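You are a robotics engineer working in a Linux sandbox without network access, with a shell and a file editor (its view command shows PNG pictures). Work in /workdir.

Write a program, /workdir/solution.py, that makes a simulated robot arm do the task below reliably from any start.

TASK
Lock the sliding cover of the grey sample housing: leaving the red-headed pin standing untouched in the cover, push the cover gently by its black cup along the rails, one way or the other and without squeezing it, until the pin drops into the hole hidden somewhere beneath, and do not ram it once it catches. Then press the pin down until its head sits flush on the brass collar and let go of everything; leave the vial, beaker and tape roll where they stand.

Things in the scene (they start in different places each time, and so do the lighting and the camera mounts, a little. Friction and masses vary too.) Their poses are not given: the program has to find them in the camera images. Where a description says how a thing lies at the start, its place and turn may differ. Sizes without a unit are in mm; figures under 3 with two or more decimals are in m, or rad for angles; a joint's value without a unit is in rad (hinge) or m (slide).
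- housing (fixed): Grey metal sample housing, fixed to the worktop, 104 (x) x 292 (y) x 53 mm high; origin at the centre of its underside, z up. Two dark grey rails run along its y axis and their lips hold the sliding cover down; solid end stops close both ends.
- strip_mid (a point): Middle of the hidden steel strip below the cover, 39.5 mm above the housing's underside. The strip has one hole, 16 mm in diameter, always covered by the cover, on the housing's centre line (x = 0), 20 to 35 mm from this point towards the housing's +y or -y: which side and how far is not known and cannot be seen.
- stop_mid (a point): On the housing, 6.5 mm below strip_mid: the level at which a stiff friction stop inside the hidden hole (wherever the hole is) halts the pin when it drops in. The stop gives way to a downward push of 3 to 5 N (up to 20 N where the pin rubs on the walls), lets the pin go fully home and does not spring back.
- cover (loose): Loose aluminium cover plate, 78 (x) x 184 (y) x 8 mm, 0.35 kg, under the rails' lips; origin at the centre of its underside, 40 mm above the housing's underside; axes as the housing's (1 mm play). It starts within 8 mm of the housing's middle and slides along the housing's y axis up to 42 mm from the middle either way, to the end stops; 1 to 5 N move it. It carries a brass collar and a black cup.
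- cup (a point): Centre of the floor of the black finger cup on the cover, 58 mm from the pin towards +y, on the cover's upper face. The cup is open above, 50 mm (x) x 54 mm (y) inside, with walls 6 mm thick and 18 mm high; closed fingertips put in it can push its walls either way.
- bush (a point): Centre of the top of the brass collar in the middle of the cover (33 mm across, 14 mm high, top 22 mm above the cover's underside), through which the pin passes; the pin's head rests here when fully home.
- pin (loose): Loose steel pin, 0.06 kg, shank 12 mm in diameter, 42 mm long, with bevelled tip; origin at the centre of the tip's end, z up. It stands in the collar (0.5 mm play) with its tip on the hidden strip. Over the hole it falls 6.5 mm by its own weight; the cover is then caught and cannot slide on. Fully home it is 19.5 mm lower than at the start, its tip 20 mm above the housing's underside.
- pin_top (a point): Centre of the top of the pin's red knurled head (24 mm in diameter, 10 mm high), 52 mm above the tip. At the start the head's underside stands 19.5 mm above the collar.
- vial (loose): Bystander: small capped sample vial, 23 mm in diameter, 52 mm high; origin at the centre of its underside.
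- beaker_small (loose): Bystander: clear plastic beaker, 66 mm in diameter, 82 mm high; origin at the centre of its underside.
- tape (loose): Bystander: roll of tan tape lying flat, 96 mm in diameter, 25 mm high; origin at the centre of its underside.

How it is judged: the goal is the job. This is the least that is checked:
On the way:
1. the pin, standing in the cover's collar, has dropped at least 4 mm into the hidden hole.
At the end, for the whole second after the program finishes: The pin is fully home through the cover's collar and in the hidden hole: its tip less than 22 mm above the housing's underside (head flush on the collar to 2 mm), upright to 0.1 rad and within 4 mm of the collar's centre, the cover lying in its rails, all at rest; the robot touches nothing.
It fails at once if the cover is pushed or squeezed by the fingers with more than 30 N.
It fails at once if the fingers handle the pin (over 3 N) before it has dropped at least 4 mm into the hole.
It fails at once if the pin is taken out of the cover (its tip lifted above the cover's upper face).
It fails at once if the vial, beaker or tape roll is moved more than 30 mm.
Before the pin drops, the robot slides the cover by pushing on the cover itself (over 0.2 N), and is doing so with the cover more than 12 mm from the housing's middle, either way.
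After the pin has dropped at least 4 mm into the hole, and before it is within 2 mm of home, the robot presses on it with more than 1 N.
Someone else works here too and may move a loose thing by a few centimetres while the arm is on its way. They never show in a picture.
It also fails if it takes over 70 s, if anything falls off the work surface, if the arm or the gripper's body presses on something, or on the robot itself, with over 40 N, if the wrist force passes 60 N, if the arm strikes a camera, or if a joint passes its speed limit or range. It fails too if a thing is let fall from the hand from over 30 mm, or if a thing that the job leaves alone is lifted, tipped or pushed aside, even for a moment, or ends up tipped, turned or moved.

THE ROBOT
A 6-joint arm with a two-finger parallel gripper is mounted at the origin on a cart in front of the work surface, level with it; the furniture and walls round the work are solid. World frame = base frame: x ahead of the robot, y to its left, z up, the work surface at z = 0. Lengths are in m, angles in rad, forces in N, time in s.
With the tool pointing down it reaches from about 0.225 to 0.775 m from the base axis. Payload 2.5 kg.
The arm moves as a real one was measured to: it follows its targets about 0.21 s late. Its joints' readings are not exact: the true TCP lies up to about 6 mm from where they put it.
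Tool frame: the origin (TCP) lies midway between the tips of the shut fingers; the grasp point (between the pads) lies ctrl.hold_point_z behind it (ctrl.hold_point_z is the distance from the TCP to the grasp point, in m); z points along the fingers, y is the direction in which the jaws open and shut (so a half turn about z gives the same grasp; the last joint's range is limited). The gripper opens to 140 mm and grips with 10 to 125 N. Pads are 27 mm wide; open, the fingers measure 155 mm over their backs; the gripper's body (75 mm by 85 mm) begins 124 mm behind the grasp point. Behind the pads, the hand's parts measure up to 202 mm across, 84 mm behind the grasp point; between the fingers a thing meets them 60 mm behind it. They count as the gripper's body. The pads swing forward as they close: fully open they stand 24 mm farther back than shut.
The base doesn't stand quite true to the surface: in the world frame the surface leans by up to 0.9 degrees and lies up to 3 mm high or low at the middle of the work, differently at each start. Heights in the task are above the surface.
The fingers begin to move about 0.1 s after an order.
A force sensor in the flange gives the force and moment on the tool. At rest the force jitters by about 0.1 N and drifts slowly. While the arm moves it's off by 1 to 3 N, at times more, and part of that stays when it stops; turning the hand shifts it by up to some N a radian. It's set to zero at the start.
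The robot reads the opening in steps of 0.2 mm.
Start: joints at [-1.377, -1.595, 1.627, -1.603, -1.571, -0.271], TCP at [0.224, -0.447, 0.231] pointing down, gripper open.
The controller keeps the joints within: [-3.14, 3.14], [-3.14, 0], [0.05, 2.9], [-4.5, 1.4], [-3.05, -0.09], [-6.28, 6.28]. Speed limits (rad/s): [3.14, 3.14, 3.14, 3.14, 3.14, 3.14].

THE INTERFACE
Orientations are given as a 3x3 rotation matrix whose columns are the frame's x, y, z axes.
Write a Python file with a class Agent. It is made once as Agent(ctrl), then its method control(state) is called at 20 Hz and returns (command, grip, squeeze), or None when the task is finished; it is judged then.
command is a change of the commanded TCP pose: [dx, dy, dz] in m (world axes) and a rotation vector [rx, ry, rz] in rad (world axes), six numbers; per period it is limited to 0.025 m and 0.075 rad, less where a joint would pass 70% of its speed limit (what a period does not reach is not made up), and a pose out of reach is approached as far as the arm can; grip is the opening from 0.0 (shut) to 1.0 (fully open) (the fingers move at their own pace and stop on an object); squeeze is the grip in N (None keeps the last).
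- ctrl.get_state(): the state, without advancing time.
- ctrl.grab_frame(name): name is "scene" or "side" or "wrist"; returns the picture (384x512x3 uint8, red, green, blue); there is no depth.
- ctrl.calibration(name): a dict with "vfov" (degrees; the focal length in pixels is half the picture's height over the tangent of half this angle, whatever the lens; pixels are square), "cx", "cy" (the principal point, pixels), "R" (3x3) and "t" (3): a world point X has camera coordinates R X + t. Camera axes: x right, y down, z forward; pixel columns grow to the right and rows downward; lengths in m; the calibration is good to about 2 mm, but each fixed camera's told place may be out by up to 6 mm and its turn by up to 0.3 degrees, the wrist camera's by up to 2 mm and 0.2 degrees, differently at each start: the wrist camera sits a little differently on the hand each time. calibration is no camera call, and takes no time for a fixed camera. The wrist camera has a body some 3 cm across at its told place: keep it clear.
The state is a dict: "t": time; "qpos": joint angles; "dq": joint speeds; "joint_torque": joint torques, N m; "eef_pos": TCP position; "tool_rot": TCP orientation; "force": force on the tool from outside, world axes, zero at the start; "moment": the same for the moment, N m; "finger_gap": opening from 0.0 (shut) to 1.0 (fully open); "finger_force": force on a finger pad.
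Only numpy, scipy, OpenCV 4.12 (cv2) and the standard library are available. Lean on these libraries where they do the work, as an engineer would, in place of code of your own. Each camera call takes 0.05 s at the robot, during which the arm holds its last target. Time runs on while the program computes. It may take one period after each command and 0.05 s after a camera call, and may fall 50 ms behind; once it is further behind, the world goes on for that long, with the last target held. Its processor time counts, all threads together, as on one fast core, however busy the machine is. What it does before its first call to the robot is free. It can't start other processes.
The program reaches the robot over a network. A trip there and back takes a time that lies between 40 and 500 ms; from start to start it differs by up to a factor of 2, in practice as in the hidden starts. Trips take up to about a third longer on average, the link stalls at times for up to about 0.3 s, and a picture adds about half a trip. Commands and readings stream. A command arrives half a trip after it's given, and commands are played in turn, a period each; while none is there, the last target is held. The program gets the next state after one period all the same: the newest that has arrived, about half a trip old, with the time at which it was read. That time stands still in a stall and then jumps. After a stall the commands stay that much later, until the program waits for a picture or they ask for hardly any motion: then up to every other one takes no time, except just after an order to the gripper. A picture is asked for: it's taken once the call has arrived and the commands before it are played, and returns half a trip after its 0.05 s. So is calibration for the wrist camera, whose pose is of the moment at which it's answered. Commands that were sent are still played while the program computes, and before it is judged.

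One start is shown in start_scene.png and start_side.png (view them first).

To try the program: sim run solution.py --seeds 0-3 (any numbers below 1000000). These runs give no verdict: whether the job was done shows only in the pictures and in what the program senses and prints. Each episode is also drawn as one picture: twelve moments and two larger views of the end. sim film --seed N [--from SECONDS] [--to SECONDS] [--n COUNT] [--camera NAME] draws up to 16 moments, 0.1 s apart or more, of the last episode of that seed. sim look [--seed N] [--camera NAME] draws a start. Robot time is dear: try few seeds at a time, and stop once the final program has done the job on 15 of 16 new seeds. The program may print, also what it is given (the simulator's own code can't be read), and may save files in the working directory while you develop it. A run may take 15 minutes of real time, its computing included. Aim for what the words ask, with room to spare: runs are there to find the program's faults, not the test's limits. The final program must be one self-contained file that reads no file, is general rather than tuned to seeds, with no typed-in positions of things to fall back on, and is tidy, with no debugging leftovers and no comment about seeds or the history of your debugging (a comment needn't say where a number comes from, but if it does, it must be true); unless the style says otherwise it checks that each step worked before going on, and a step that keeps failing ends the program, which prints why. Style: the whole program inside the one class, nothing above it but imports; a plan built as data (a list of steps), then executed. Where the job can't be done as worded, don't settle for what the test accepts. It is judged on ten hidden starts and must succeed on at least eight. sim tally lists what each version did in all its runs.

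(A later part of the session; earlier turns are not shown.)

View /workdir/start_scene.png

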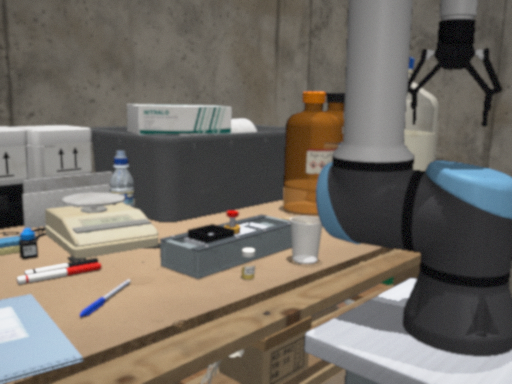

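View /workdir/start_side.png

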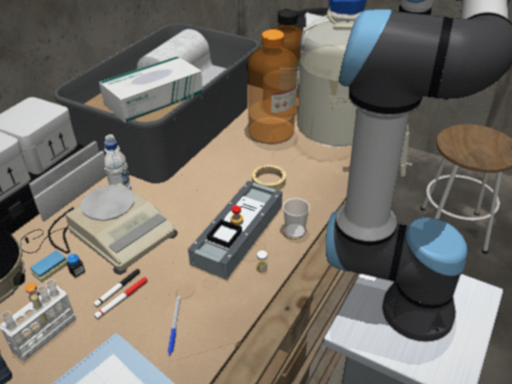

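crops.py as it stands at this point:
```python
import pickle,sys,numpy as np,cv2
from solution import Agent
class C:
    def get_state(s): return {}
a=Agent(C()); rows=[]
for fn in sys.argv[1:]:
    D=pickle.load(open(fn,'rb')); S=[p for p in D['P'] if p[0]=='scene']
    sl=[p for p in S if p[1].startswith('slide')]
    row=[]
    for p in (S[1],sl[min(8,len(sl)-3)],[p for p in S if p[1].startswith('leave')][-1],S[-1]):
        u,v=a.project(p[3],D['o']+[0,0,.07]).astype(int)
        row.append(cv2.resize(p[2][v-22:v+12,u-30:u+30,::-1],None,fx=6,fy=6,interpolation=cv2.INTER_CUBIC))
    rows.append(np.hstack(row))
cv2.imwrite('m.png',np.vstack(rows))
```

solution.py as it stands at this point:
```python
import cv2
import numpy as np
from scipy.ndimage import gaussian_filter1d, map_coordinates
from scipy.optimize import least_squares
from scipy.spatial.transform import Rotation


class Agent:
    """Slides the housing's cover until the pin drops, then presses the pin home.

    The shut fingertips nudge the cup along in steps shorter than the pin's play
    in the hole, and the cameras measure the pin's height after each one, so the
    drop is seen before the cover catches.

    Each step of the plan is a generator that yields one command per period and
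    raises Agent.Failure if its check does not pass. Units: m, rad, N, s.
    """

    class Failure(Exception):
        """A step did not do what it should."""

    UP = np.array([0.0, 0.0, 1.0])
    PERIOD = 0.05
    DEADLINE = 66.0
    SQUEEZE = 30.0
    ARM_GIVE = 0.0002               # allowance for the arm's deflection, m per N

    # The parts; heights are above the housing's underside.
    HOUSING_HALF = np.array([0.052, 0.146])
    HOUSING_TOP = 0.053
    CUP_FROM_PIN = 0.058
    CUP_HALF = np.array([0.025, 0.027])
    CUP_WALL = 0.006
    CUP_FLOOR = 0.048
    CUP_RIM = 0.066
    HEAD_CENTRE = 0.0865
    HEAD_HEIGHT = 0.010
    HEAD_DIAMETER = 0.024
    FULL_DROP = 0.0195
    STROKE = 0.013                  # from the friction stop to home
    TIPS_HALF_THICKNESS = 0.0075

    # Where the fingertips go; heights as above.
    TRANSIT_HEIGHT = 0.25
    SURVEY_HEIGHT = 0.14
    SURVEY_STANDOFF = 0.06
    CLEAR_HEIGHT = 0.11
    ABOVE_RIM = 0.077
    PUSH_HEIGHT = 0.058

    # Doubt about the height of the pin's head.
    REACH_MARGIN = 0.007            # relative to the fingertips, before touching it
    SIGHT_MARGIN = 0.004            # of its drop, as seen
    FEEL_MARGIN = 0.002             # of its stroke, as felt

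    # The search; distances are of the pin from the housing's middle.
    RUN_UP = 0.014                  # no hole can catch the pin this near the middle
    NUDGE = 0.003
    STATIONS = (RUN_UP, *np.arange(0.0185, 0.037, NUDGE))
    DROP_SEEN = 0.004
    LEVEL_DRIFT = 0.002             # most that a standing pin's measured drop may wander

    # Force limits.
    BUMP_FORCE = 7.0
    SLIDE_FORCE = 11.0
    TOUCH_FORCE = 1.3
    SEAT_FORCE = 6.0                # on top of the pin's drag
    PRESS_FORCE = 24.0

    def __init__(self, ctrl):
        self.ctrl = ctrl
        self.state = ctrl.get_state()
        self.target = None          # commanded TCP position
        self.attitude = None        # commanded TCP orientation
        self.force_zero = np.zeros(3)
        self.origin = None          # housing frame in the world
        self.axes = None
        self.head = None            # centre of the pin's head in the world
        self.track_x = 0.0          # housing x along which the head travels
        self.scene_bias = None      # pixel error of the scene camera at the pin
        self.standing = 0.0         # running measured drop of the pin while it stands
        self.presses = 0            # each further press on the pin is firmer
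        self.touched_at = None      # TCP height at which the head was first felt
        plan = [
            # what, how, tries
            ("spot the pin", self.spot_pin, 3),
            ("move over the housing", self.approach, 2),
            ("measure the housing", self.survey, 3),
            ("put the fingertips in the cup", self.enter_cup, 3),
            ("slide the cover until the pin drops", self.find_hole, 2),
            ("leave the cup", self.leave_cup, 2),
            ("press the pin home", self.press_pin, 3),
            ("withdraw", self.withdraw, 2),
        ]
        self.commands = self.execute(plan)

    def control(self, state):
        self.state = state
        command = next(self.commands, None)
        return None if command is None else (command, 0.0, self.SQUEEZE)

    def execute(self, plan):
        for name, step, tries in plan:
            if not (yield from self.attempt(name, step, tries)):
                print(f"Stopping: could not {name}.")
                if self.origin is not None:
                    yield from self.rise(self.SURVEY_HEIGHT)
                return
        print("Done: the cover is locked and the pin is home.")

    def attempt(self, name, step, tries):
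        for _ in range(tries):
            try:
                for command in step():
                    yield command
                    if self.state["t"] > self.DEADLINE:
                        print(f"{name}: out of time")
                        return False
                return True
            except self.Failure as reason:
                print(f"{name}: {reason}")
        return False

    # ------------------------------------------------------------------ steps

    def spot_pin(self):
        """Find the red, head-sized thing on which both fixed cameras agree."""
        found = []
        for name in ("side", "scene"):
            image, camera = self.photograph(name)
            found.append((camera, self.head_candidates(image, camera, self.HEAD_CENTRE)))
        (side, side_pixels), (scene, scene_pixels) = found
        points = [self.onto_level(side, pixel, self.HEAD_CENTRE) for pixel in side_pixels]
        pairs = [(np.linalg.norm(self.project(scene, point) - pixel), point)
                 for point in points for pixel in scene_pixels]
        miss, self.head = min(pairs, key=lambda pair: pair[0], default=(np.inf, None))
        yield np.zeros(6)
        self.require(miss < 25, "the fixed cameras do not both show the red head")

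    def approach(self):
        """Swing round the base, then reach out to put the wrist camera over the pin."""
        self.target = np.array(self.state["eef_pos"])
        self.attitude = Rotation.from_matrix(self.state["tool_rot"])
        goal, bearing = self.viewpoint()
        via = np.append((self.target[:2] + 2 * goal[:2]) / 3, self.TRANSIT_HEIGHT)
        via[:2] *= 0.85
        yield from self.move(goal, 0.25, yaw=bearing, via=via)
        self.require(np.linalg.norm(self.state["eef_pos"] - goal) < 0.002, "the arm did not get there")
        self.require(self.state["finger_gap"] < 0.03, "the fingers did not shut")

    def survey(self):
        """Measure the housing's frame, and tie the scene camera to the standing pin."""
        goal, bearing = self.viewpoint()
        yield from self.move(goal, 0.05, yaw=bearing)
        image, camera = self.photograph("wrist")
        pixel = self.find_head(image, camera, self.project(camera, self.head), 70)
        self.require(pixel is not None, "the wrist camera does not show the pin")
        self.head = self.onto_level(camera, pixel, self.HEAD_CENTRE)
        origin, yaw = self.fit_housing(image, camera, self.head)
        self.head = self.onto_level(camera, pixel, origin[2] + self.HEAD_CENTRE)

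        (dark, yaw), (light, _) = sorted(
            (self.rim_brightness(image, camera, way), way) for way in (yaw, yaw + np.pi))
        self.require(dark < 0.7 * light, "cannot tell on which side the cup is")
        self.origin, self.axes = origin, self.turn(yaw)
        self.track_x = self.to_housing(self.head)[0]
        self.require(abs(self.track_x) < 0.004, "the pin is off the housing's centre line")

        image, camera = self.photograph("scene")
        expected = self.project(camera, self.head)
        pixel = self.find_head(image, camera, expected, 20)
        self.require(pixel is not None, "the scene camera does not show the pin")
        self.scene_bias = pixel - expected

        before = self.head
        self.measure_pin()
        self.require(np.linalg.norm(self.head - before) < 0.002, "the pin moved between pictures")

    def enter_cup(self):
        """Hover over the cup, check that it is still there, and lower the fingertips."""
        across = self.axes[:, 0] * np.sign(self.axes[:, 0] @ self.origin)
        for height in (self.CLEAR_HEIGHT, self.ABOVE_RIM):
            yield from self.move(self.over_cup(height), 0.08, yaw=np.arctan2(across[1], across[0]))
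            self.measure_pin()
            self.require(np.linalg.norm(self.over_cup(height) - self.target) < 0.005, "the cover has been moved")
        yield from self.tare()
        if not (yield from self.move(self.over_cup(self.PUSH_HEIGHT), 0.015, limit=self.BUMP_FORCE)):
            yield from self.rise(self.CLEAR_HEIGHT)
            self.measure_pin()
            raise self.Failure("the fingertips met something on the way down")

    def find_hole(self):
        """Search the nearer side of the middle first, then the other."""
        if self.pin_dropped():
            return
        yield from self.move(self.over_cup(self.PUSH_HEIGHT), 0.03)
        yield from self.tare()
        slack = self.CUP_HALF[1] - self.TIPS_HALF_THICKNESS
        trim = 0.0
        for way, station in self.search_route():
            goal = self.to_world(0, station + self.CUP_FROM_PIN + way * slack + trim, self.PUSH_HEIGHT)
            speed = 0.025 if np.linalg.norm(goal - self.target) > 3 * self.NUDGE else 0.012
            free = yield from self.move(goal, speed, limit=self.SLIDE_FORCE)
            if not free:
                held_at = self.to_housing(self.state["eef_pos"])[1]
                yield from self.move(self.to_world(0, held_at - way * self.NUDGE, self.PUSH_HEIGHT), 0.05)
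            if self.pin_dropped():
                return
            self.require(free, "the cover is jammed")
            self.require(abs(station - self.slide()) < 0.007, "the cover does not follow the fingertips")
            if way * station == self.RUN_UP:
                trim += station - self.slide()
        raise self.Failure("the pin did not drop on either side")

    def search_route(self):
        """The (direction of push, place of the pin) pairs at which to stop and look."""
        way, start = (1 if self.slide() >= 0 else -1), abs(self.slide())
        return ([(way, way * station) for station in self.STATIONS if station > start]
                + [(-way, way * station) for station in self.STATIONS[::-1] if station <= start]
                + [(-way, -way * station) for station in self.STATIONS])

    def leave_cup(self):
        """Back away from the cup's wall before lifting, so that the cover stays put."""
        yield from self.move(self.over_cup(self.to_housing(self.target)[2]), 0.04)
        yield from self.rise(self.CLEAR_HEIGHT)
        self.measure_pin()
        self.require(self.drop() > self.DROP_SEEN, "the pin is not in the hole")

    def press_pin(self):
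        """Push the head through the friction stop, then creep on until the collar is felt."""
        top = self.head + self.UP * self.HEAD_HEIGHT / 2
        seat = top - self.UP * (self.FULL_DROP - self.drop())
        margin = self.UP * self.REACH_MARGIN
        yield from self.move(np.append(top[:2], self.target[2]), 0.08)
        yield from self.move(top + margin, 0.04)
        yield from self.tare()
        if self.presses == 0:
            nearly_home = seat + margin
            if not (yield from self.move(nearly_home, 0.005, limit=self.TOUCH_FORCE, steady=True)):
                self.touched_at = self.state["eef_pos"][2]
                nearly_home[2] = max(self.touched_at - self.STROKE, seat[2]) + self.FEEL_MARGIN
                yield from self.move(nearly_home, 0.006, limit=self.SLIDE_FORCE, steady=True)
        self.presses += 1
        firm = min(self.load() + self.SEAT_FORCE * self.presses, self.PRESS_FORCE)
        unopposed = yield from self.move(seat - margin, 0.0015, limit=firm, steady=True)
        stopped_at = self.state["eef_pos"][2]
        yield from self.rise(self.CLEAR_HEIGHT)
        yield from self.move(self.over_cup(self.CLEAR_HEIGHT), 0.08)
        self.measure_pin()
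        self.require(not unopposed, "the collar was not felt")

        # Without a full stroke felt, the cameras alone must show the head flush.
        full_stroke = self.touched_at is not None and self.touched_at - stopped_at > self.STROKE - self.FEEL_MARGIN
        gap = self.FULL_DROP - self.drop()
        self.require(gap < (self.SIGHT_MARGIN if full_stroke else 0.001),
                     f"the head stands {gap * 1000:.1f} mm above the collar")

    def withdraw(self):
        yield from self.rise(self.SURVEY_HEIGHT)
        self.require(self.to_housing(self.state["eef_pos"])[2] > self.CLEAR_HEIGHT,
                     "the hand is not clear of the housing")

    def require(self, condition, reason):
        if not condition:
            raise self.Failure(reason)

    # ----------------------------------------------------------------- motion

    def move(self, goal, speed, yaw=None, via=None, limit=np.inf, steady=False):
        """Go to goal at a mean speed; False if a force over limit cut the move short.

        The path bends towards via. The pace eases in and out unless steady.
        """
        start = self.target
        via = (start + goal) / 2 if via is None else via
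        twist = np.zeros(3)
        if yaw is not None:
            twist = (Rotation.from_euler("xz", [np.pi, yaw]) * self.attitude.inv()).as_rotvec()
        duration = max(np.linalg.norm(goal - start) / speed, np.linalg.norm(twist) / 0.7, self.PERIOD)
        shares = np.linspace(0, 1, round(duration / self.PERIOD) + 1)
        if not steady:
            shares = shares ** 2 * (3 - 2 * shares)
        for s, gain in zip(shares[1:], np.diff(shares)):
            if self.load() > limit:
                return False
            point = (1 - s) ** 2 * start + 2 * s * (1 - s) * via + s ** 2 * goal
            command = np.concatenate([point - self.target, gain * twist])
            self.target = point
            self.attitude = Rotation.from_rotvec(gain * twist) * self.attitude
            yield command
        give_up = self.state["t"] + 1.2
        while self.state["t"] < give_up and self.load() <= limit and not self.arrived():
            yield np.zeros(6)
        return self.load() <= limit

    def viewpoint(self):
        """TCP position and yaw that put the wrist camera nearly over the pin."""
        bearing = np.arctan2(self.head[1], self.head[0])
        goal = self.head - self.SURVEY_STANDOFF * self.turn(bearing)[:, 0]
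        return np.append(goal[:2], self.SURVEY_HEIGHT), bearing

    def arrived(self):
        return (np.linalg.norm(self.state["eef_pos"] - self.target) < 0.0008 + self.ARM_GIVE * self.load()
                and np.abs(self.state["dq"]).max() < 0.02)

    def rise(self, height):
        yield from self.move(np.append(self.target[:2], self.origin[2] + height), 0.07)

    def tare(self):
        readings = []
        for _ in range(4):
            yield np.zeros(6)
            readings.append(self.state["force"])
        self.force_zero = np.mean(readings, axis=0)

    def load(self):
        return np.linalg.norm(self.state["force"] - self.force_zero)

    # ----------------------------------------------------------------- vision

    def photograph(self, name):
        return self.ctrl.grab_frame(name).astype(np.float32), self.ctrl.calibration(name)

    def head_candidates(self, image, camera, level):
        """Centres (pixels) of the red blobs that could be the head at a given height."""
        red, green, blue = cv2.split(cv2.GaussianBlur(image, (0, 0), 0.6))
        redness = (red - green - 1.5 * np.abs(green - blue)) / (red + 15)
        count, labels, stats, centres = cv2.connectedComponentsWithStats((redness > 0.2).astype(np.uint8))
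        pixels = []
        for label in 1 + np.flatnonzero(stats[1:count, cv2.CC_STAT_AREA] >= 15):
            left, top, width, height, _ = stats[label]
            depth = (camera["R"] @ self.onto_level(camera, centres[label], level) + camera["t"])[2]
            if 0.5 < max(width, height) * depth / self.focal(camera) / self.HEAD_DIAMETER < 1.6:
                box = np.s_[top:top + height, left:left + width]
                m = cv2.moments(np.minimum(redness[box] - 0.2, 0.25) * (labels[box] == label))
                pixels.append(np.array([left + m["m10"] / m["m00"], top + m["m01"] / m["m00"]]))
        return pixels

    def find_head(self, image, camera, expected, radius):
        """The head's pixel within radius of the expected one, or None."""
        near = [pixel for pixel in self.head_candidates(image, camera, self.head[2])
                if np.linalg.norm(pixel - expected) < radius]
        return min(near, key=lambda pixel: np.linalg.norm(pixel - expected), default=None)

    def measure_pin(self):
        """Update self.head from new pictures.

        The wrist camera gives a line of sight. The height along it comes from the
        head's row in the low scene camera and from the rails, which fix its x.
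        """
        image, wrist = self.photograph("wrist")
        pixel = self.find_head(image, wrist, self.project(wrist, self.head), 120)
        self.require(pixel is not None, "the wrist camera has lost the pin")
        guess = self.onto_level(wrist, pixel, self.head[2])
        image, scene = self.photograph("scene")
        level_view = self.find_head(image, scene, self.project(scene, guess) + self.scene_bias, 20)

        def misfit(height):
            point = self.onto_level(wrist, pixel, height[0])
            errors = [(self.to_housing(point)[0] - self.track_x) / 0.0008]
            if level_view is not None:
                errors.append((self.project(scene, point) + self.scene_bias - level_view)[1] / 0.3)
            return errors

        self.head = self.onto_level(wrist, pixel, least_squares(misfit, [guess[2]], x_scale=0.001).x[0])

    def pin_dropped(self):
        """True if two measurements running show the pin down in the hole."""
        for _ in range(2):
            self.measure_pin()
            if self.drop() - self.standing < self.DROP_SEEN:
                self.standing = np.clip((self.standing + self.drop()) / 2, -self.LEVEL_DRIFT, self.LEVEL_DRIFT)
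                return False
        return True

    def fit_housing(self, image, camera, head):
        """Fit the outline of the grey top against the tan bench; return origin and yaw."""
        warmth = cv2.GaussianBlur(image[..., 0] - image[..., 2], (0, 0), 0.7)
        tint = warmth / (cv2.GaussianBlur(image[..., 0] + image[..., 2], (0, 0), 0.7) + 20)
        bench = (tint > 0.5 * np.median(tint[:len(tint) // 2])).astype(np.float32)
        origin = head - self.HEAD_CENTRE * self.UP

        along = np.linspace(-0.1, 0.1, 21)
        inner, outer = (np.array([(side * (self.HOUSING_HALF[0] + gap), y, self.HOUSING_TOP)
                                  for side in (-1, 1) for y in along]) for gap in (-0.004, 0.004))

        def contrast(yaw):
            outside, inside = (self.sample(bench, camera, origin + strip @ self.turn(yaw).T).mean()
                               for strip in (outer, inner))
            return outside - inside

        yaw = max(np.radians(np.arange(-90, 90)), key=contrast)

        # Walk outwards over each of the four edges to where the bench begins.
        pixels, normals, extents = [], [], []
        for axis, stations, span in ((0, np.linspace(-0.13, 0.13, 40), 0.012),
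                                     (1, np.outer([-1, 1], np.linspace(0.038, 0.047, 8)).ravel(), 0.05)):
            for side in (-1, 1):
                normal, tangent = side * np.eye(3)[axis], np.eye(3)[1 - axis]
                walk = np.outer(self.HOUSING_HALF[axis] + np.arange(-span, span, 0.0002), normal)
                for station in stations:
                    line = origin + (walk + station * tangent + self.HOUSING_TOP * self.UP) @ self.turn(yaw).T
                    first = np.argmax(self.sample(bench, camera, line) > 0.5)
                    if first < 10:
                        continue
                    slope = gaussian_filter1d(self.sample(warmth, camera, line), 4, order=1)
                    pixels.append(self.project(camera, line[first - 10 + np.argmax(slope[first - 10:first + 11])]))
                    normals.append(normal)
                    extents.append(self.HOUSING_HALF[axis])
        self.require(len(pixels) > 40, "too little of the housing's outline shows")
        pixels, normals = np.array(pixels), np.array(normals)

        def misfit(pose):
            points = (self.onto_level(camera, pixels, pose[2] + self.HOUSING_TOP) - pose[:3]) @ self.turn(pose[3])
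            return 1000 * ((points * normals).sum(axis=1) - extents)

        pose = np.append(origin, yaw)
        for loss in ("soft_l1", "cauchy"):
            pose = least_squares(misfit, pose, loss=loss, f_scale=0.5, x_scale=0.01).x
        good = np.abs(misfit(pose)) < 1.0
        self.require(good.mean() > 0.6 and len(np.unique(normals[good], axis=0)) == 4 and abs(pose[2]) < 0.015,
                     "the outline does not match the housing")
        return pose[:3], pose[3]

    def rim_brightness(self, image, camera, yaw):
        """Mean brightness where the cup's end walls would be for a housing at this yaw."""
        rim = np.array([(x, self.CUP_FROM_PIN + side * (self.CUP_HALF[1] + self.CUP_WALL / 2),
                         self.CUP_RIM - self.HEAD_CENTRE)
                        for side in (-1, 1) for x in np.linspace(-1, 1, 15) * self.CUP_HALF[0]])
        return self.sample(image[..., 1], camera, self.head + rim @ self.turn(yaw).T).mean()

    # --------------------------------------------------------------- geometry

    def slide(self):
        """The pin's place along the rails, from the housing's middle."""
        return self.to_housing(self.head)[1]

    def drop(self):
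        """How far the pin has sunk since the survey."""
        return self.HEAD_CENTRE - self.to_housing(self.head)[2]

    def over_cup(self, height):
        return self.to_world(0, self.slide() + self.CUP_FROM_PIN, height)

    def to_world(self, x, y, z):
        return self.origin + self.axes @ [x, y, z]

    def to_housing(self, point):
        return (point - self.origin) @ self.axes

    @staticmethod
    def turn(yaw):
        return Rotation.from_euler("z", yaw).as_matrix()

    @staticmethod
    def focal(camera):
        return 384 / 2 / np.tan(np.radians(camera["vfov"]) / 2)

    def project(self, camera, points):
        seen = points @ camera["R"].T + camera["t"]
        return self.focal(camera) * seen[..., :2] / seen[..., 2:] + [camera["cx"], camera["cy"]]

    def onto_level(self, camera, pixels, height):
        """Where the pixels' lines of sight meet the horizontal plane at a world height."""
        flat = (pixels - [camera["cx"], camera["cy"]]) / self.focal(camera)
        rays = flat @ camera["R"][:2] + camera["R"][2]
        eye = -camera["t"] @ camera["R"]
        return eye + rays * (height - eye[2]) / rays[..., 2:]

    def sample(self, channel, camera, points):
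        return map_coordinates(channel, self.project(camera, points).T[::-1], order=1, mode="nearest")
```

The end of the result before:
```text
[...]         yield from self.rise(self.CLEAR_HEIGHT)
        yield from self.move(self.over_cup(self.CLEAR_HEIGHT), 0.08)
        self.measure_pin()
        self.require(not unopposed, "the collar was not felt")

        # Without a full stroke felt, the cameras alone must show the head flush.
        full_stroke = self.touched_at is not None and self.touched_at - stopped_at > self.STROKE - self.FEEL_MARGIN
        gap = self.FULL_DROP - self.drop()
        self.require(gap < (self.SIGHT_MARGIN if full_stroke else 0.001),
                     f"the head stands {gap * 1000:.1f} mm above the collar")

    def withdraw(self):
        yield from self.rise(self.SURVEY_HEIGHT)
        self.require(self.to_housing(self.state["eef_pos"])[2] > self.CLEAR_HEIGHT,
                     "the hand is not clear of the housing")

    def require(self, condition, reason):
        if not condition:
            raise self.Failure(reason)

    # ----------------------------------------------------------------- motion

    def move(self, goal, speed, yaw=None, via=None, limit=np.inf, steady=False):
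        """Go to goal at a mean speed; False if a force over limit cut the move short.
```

```bash
cd /workdir; for s in $(seq 100 139); do echo $s $(sim look --seed $s --camera scene); done > looks.txt; python3 - <<'E'
import cv2,numpy as np
T=[]
for l in open('looks.txt'):
    s,_,f=l.split()[:3]; im=cv2.imread(f)[150:300,110:370].copy(); cv2.putText(im,s,(2,14),0,.5,(0,255,255)); T.append(im)
cv2.imwrite('m.png',np.vstack([np.hstack(T[k:k+5]) for k in range(0,40,5)]))
E
```

View /workdir/m.png

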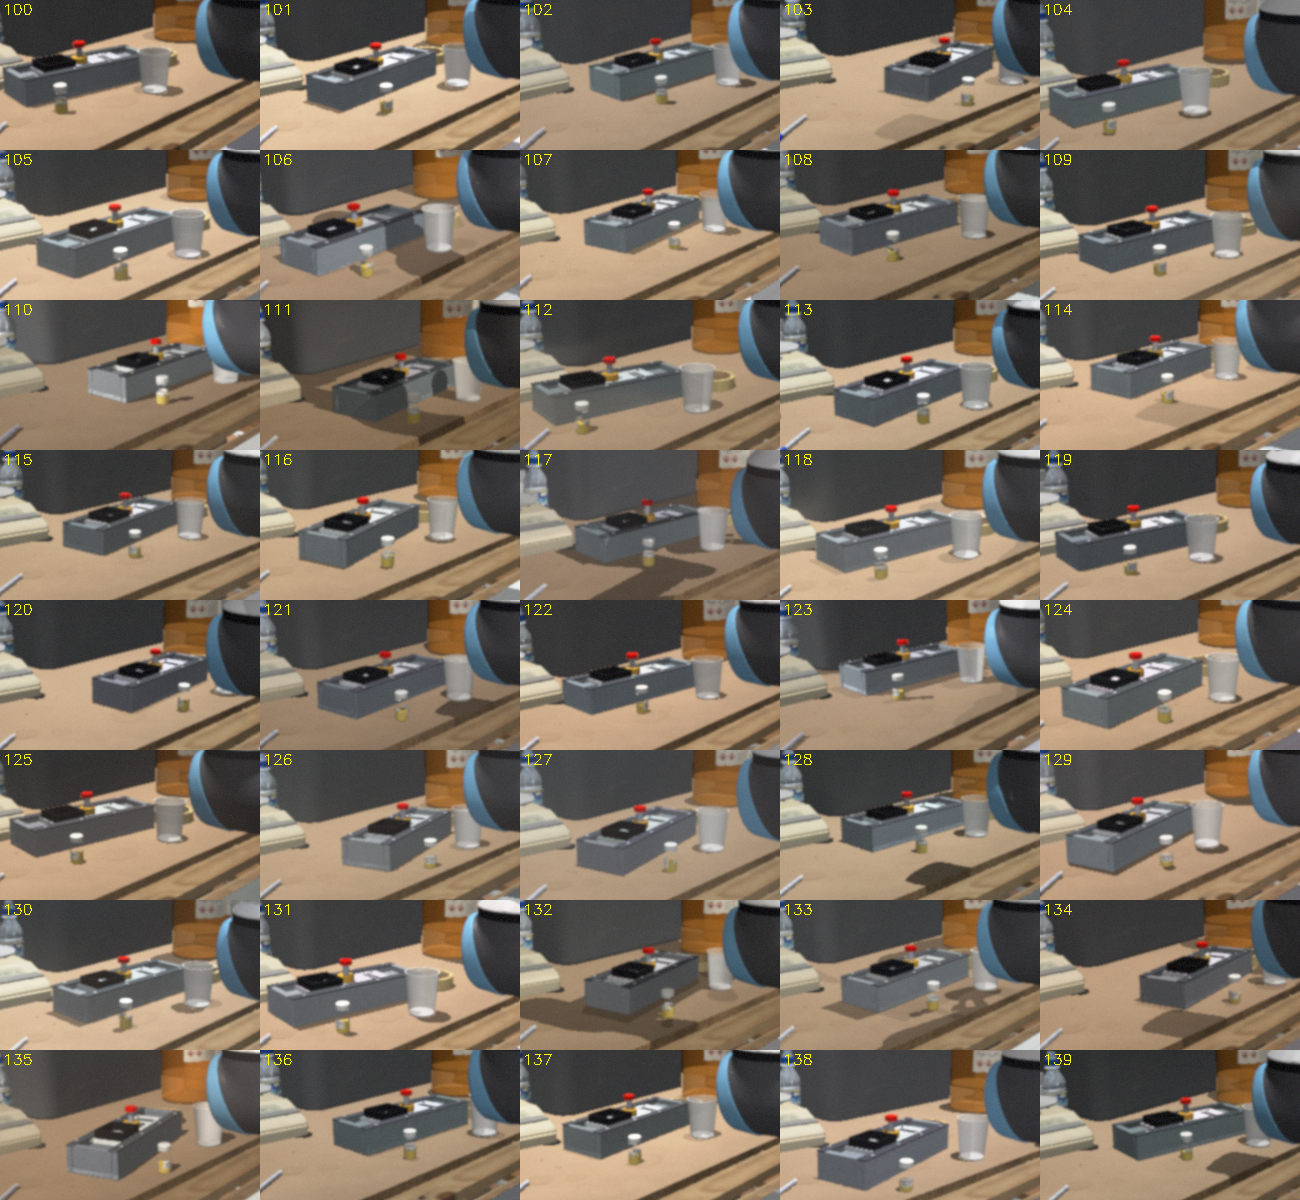

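```bash
cd /workdir; sed -i '/CUP_FLOOR = /d' solution.py; rm d/r_*; cat solution.py wrap.txt > dev.py; sim run dev.py --seeds 134-135;  sim run dev.py --seeds 110-111; python3 crops.py d/r_*
cp dev.py blind.py; cat >> blind.py <<'E'
    hit=False
    def move(s,*a,**k):
        r=yield from super().move(*a,**k)
        if not r: s.hit=True
        return r
    def pin_dropped(s):
        return super().pin_dropped() and s.hit
E
sim run blind.py --seeds 12
```

View /workdir/m.png

```text
seed 134: ran (30.0 s)
  peaks (forces smoothed over 0.04 s; joint_speed as a share of its limit): {'wrist_N': 12.45, 'joint_speed': 0.27}
  printed:
      origin [ 448.4 -114.9   -9.4] 7.8 [-0.  -8.1 86.5] [ 3.3 -1.8]
    Done: the cover is locked and the pin is home.
      slide/drop -8.1/-0.0 -8.5/-0.9 -8.6/-1.2 -8.5/-1.3 -12.5/-0.4 -18.5/-0.4 -21.5/-0.3 -24.6/-0.4 -30.0/-0.2 -34.0/6.1 -30.8/6.2 -30.7/6.5 -30.3/18.3
      put t=2.4 F=2.3 z=145.4;  slide t=8.0 F=2.3 z=57.9;  leave t=15.1 F=2.1 z=57.9;  press t=17.9 F=12.7 z=74.5; touch 87.3 d/r_451_-145.pkl
seed 135: ran (26.75 s)
  peaks (forces smoothed over 0.04 s; joint_speed as a share of its limit): {'wrist_N': 11.79, 'joint_speed': 0.3}
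  printed:
      origin [441.2 -25.3  -9.8] 13.9 [ 0.4 -5.8 86.6] [-2.1 -1.7]
    Done: the cover is locked and the pin is home.
      slide/drop -5.8/-0.1 -6.2/0.3 -6.3/0.1 -6.3/0.1 -12.3/0.4 -20.9/0.6 -21.2/6.6 -21.3/6.7 -21.3/6.8 -21.1/18.3
      put t=2.7 F=1.6 z=119.2;  slide t=8.3 F=2.8 z=58.1;  leave t=12.2 F=2.4 z=58.0;  press t=15.0 F=12.5 z=75.7; touch 88.4 d/r_446_-46.pkl
seed 134 drawn, picture: /workdir/pics/film_20_134.png
seed 135 drawn, picture: /workdir/pics/film_20_135.png
2 run
seed 110: ran (28.7 s)
  peaks (forces smoothed over 0.04 s; joint_speed as a share of its limit): {'wrist_N': 10.67, 'joint_speed': 0.26}
  printed:
      origin [ 466.2 -123.    -4.5] 0.0 [-0.8 -7.4 86.5] [ 1. -2.]
    Done: the cover is locked and the pin is home.
      slide/drop -7.4/-0.0 -8.4/-0.2 -8.7/-0.3 -8.7/-0.2 -13.1/0.4 -18.5/0.4 -21.5/0.4 -24.5/0.6 -29.3/0.3 -33.0/0.8 -33.9/8.3 -34.0/8.5 -34.0/8.2 -34.0/20.8
      put t=2.5 F=2.3 z=143.6;  slide t=7.5 F=2.9 z=58.0;  leave t=14.3 F=1.8 z=57.9;  press t=16.8 F=11.6 z=72.4; touch 85.1 d/r_465_-157.pkl
seed 111: ran (34.17 s)
  peaks (forces smoothed over 0.04 s; joint_speed as a share of its limit): {'wrist_N': 12.97, 'joint_speed': 0.28}
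  printed:
      origin [458.7 -75.4  -3.4] 4.6 [-0.  -6.5 86.5] [ 2.5 -3.6]
    Done: the cover is locked and the pin is home.
      slide/drop -6.5/-0.0 -7.4/-0.3 -7.7/-0.4 -7.6/-0.5 -13.3/-0.2 -18.5/-0.2 -21.5/-0.1 -24.4/-0.1 -27.3/-0.3 -30.5/-0.2 -33.3/-0.2 -36.4/-0.1 13.4/0.4 17.8/6.5 18.1/7.3 18.5/7.5 19.2/18.8
      put t=2.4 F=1.5 z=112.2;  slide t=7.5 F=3.0 z=58.1;  leave t=19.7 F=2.1 z=58.0;  press t=22.2 F=13.8 z=73.1; touch 85.9 d/r_457_-56.pkl
seed 110 drawn, picture: /workdir/pics/film_22_110.png
seed 111 drawn, picture: /workdir/pics/film_22_111.png
2 run
seed 12: ran (29.05 s)
  peaks (forces smoothed over 0.04 s; joint_speed as a share of its limit): {'wrist_N': 11.21, 'joint_speed': 0.31}
  printed:
      origin [474.3  11.7  -4.3] -9.4 [-0.4 -5.9 86.5] [ 1.2 -3.8]
    Done: the cover is locked and the pin is home.
      slide/drop -5.9/0.0 -6.8/0.0 -7.1/0.0 -7.2/0.1 -12.9/1.0 -20.9/1.1 -21.6/7.9 -21.4/7.9 -24.3/8.0 -24.3/8.0 -27.7/7.8 -27.8/7.8 -26.7/7.7 -26.3/7.5 -26.5/7.0 -25.3/18.2
      put t=2.7 F=1.7 z=124.4;  slide t=8.2 F=11.6 z=58.1;  leave t=14.8 F=11.7 z=58.1;  press t=17.3 F=10.7 z=73.4; touch 85.8 d/r_470_-13.pkl
seed 12 drawn, picture: /workdir/pics/film_23_12.png
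1 run
```

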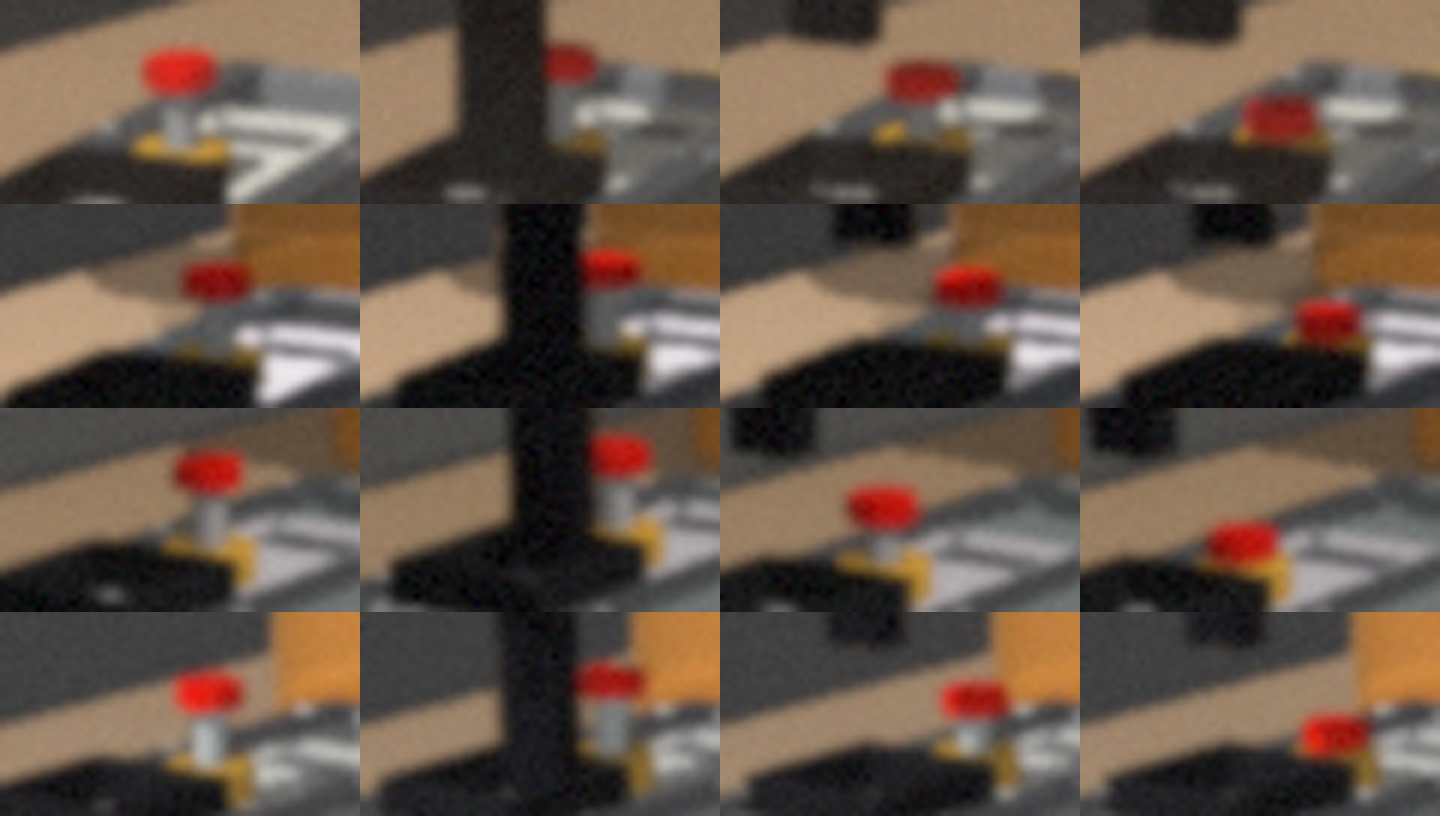

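```bash
cd /workdir; sed -i 's/abs(pose\[2\]) < 0.015/abs(pose[2]) < 0.02/' solution.py; sim run solution.py --seeds 5000-5007 | tee f1.txt
```

```text
seed 5000: ran (28.67 s)
  peaks (forces smoothed over 0.04 s; joint_speed as a share of its limit): {'wrist_N': 10.28, 'joint_speed': 0.27}
  printed:
    Done: the cover is locked and the pin is home.
seed 5001: ran (36.7 s)
  peaks (forces smoothed over 0.04 s; joint_speed as a share of its limit): {'wrist_N': 10.46, 'joint_speed': 0.29}
  printed:
    Done: the cover is locked and the pin is home.
seed 5002: ran (36.05 s)
  peaks (forces smoothed over 0.04 s; joint_speed as a share of its limit): {'wrist_N': 10.63, 'joint_speed': 0.31}
  printed:
    Done: the cover is locked and the pin is home.
seed 5003: ran (38.34 s)
  peaks (forces smoothed over 0.04 s; joint_speed as a share of its limit): {'wrist_N': 11.69, 'joint_speed': 0.27}
  printed:
    Done: the cover is locked and the pin is home.
seed 5004: ran (30.22 s)
  peaks (forces smoothed over 0.04 s; joint_speed as a share of its limit): {'wrist_N': 12.08, 'joint_speed': 0.26}
  printed:
    Done: the cover is locked and the pin is home.
seed 5005: ran (27.2 s)
  peaks (forces smoothed over 0.04 s; joint_speed as a share of its limit): {'wrist_N': 11.87, 'joint_speed': 0.29}
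  printed:
    Done: the cover is locked and the pin is home.
seed 5006: ran (28.35 s)
  peaks (forces smoothed over 0.04 s; joint_speed as a share of its limit): {'wrist_N': 13.49, 'joint_speed': 0.31}
  printed:
    Done: the cover is locked and the pin is home.
seed 5007: ran (36.48 s)
  peaks (forces smoothed over 0.04 s; joint_speed as a share of its limit): {'wrist_N': 10.83, 'joint_speed': 0.28}
  printed:
    Done: the cover is locked and the pin is home.
seed 5000 drawn, picture: /workdir/pics/film_31_5000.png
seed 5001 drawn, picture: /workdir/pics/film_31_5001.png
seed 5002 drawn, picture: /workdir/pics/film_31_5002.png
seed 5003 drawn, picture: /workdir/pics/film_31_5003.png
seed 5004 drawn, picture: /workdir/pics/film_31_5004.png
seed 5005 drawn, picture: /workdir/pics/film_31_5005.png
seed 5006 drawn, picture: /workdir/pics/film_31_5006.png
seed 5007 drawn, picture: /workdir/pics/film_31_5007.png
8 run
```

```bash
cd /workdir; sim run solution.py --seeds 5008-5015 | tee f2.txt; sim tally; python3 - <<'E'
import cv2,numpy as np
F=[l.split()[-1] for f in('f1.txt','f2.txt') for l in open(f) if 'drawn' in l]
T=[];U=[]
for f in F:
    im=cv2.imread(f); T.append(cv2.resize(im[820:1040,740:1000],None,fx=1.5,fy=1.5,interpolation=cv2.INTER_CUBIC))
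    U.append(cv2.resize(np.vstack([im[90:175,60:220],im[540:625,960:1120]]),None,fx=2.4,fy=2.2,interpolation=cv2.INTER_CUBIC))
for n,X in(('m.png',T),('m2.png',U)): cv2.imwrite(n,np.vstack([np.hstack(X[k:k+4]) for k in range(0,16,4)]))
E
```

View /workdir/m.png

View /workdir/m2.png

```text
seed 5008: ran (36.32 s)
  peaks (forces smoothed over 0.04 s; joint_speed as a share of its limit): {'wrist_N': 12.31, 'joint_speed': 0.31}
  printed:
    Done: the cover is locked and the pin is home.
seed 5009: ran (27.52 s)
  peaks (forces smoothed over 0.04 s; joint_speed as a share of its limit): {'wrist_N': 14.46, 'joint_speed': 0.28}
  printed:
    Done: the cover is locked and the pin is home.
seed 5010: ran (35.98 s)
  peaks (forces smoothed over 0.04 s; joint_speed as a share of its limit): {'wrist_N': 10.44, 'joint_speed': 0.27}
  printed:
    Done: the cover is locked and the pin is home.
seed 5011: ran (35.81 s)
  peaks (forces smoothed over 0.04 s; joint_speed as a share of its limit): {'wrist_N': 11.05, 'joint_speed': 0.31}
  printed:
    Done: the cover is locked and the pin is home.
seed 5012: ran (28.17 s)
  peaks (forces smoothed over 0.04 s; joint_speed as a share of its limit): {'wrist_N': 10.61, 'joint_speed': 0.31}
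  printed:
    Done: the cover is locked and the pin is home.
seed 5013: ran (36.12 s)
  peaks (forces smoothed over 0.04 s; joint_speed as a share of its limit): {'wrist_N': 12.2, 'joint_speed': 0.29}
  printed:
    Done: the cover is locked and the pin is home.
seed 5014: ran (29.12 s)
  peaks (forces smoothed over 0.04 s; joint_speed as a share of its limit): {'wrist_N': 10.15, 'joint_speed': 0.29}
  printed:
    Done: the cover is locked and the pin is home.
seed 5015: ran (27.09 s)
  peaks (forces smoothed over 0.04 s; joint_speed as a share of its limit): {'wrist_N': 11.79, 'joint_speed': 0.28}
  printed:
    Done: the cover is locked and the pin is home.
seed 5008 drawn, picture: /workdir/pics/film_39_5008.png
seed 5009 drawn, picture: /workdir/pics/film_39_5009.png
seed 5010 drawn, picture: /workdir/pics/film_39_5010.png
seed 5011 drawn, picture: /workdir/pics/film_39_5011.png
seed 5012 drawn, picture: /workdir/pics/film_39_5012.png
seed 5013 drawn, picture: /workdir/pics/film_39_5013.png
seed 5014 drawn, picture: /workdir/pics/film_39_5014.png
seed 5015 drawn, picture: /workdir/pics/film_39_5015.png
8 run
version 1, probe.py: 1 runs, on seeds 1; peak wrist force 0 N, highest fall 0 mm, largest shift of a thing to be left alone 0 mm
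version 2, probe.py: 2 runs, on seeds 1-2; peak wrist force 1 N, highest fall 0 mm, largest shift of a thing to be left alone 0 mm
version 3, dev.py: 2 runs, on seeds 1-2; peak wrist force 1 N, highest fall 0 mm, largest shift of a thing to be left alone 0 mm
version 4, dev.py: 1 runs, on seeds 1; peak wrist force 14 N, highest fall 2 mm, largest shift of a thing to be left alone 0 mm
version 5, dev.py: 4 runs, on seeds 2-5; peak wrist force 24 N, highest fall 2 mm, largest shift of a thing to be left alone 0 mm
version 6, dev.py: 4 runs, on seeds 5-8; peak wrist force 13 N, highest fall 2 mm, largest shift of a thing to be left alone 0 mm
version 7, dev.py: 4 runs, on seeds 10-13; peak wrist force 12 N, highest fall 2 mm, largest shift of a thing to be left alone 0 mm
version 8, dev.py: 4 runs, on seeds 110-111,134-135; peak wrist force 13 N, highest fall 2 mm, largest shift of a thing to be left alone 0 mm
version 9, blind.py: 1 runs, on seeds 12; peak wrist force 11 N, highest fall 2 mm, largest shift of a thing to be left alone 0 mm
version 10, solution.py as it stands: 16 runs, on seeds 5000-5015; peak wrist force 14 N, highest fall 2 mm, largest shift of a thing to be left alone 0 mm
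```

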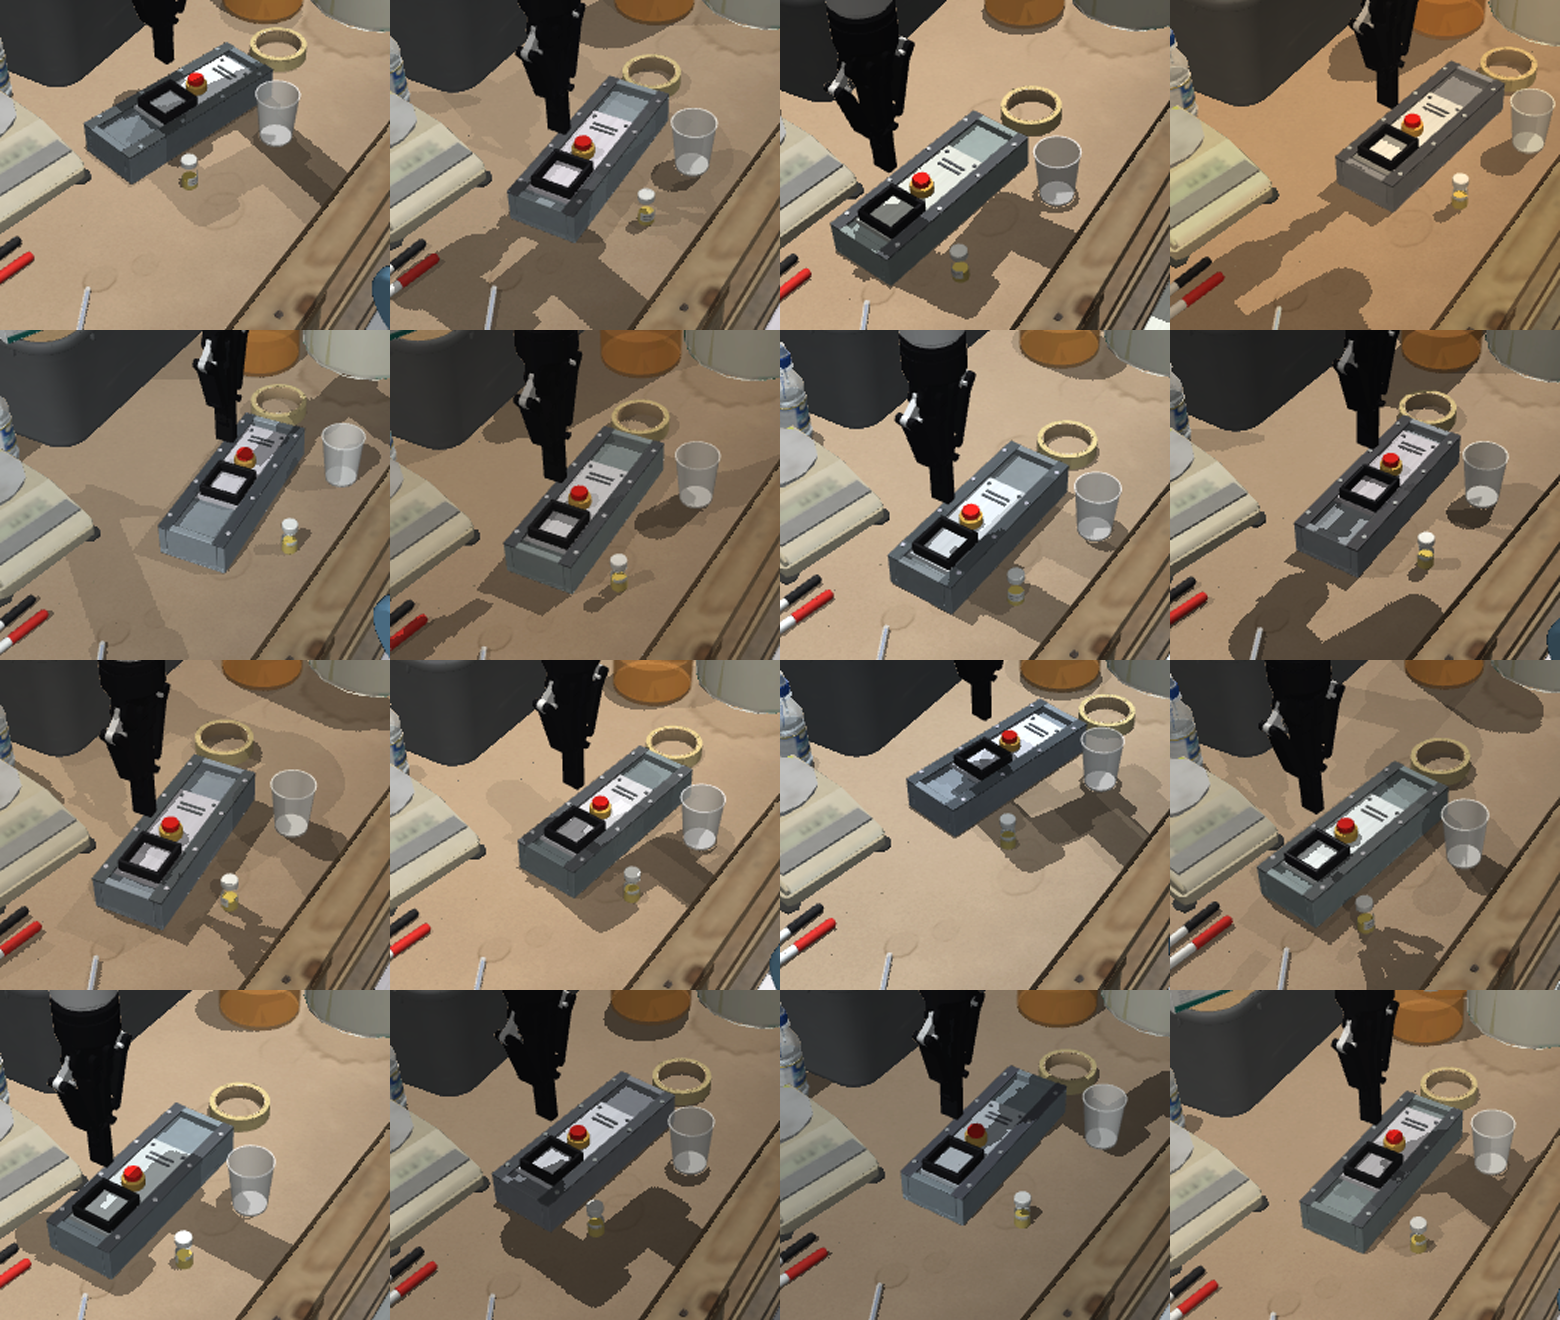

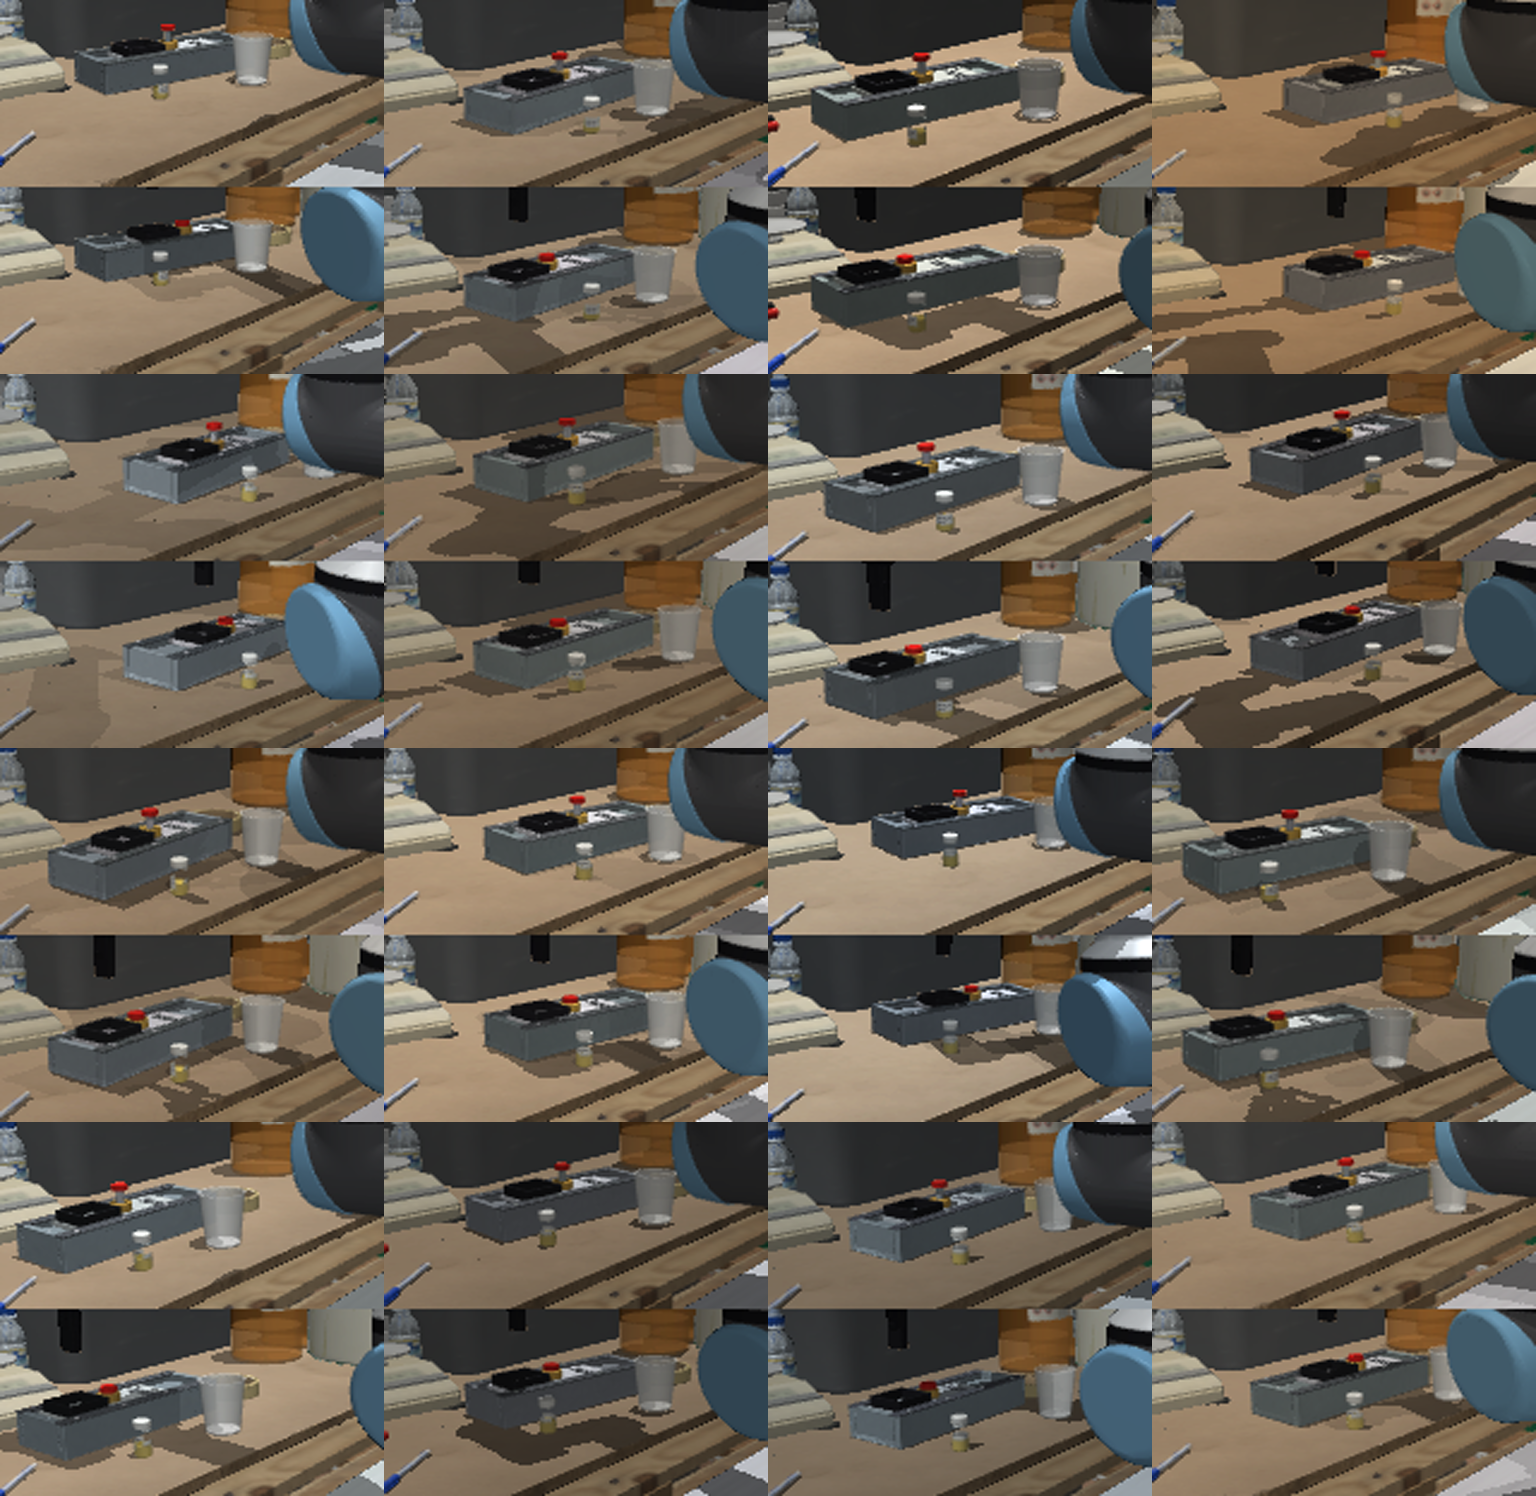

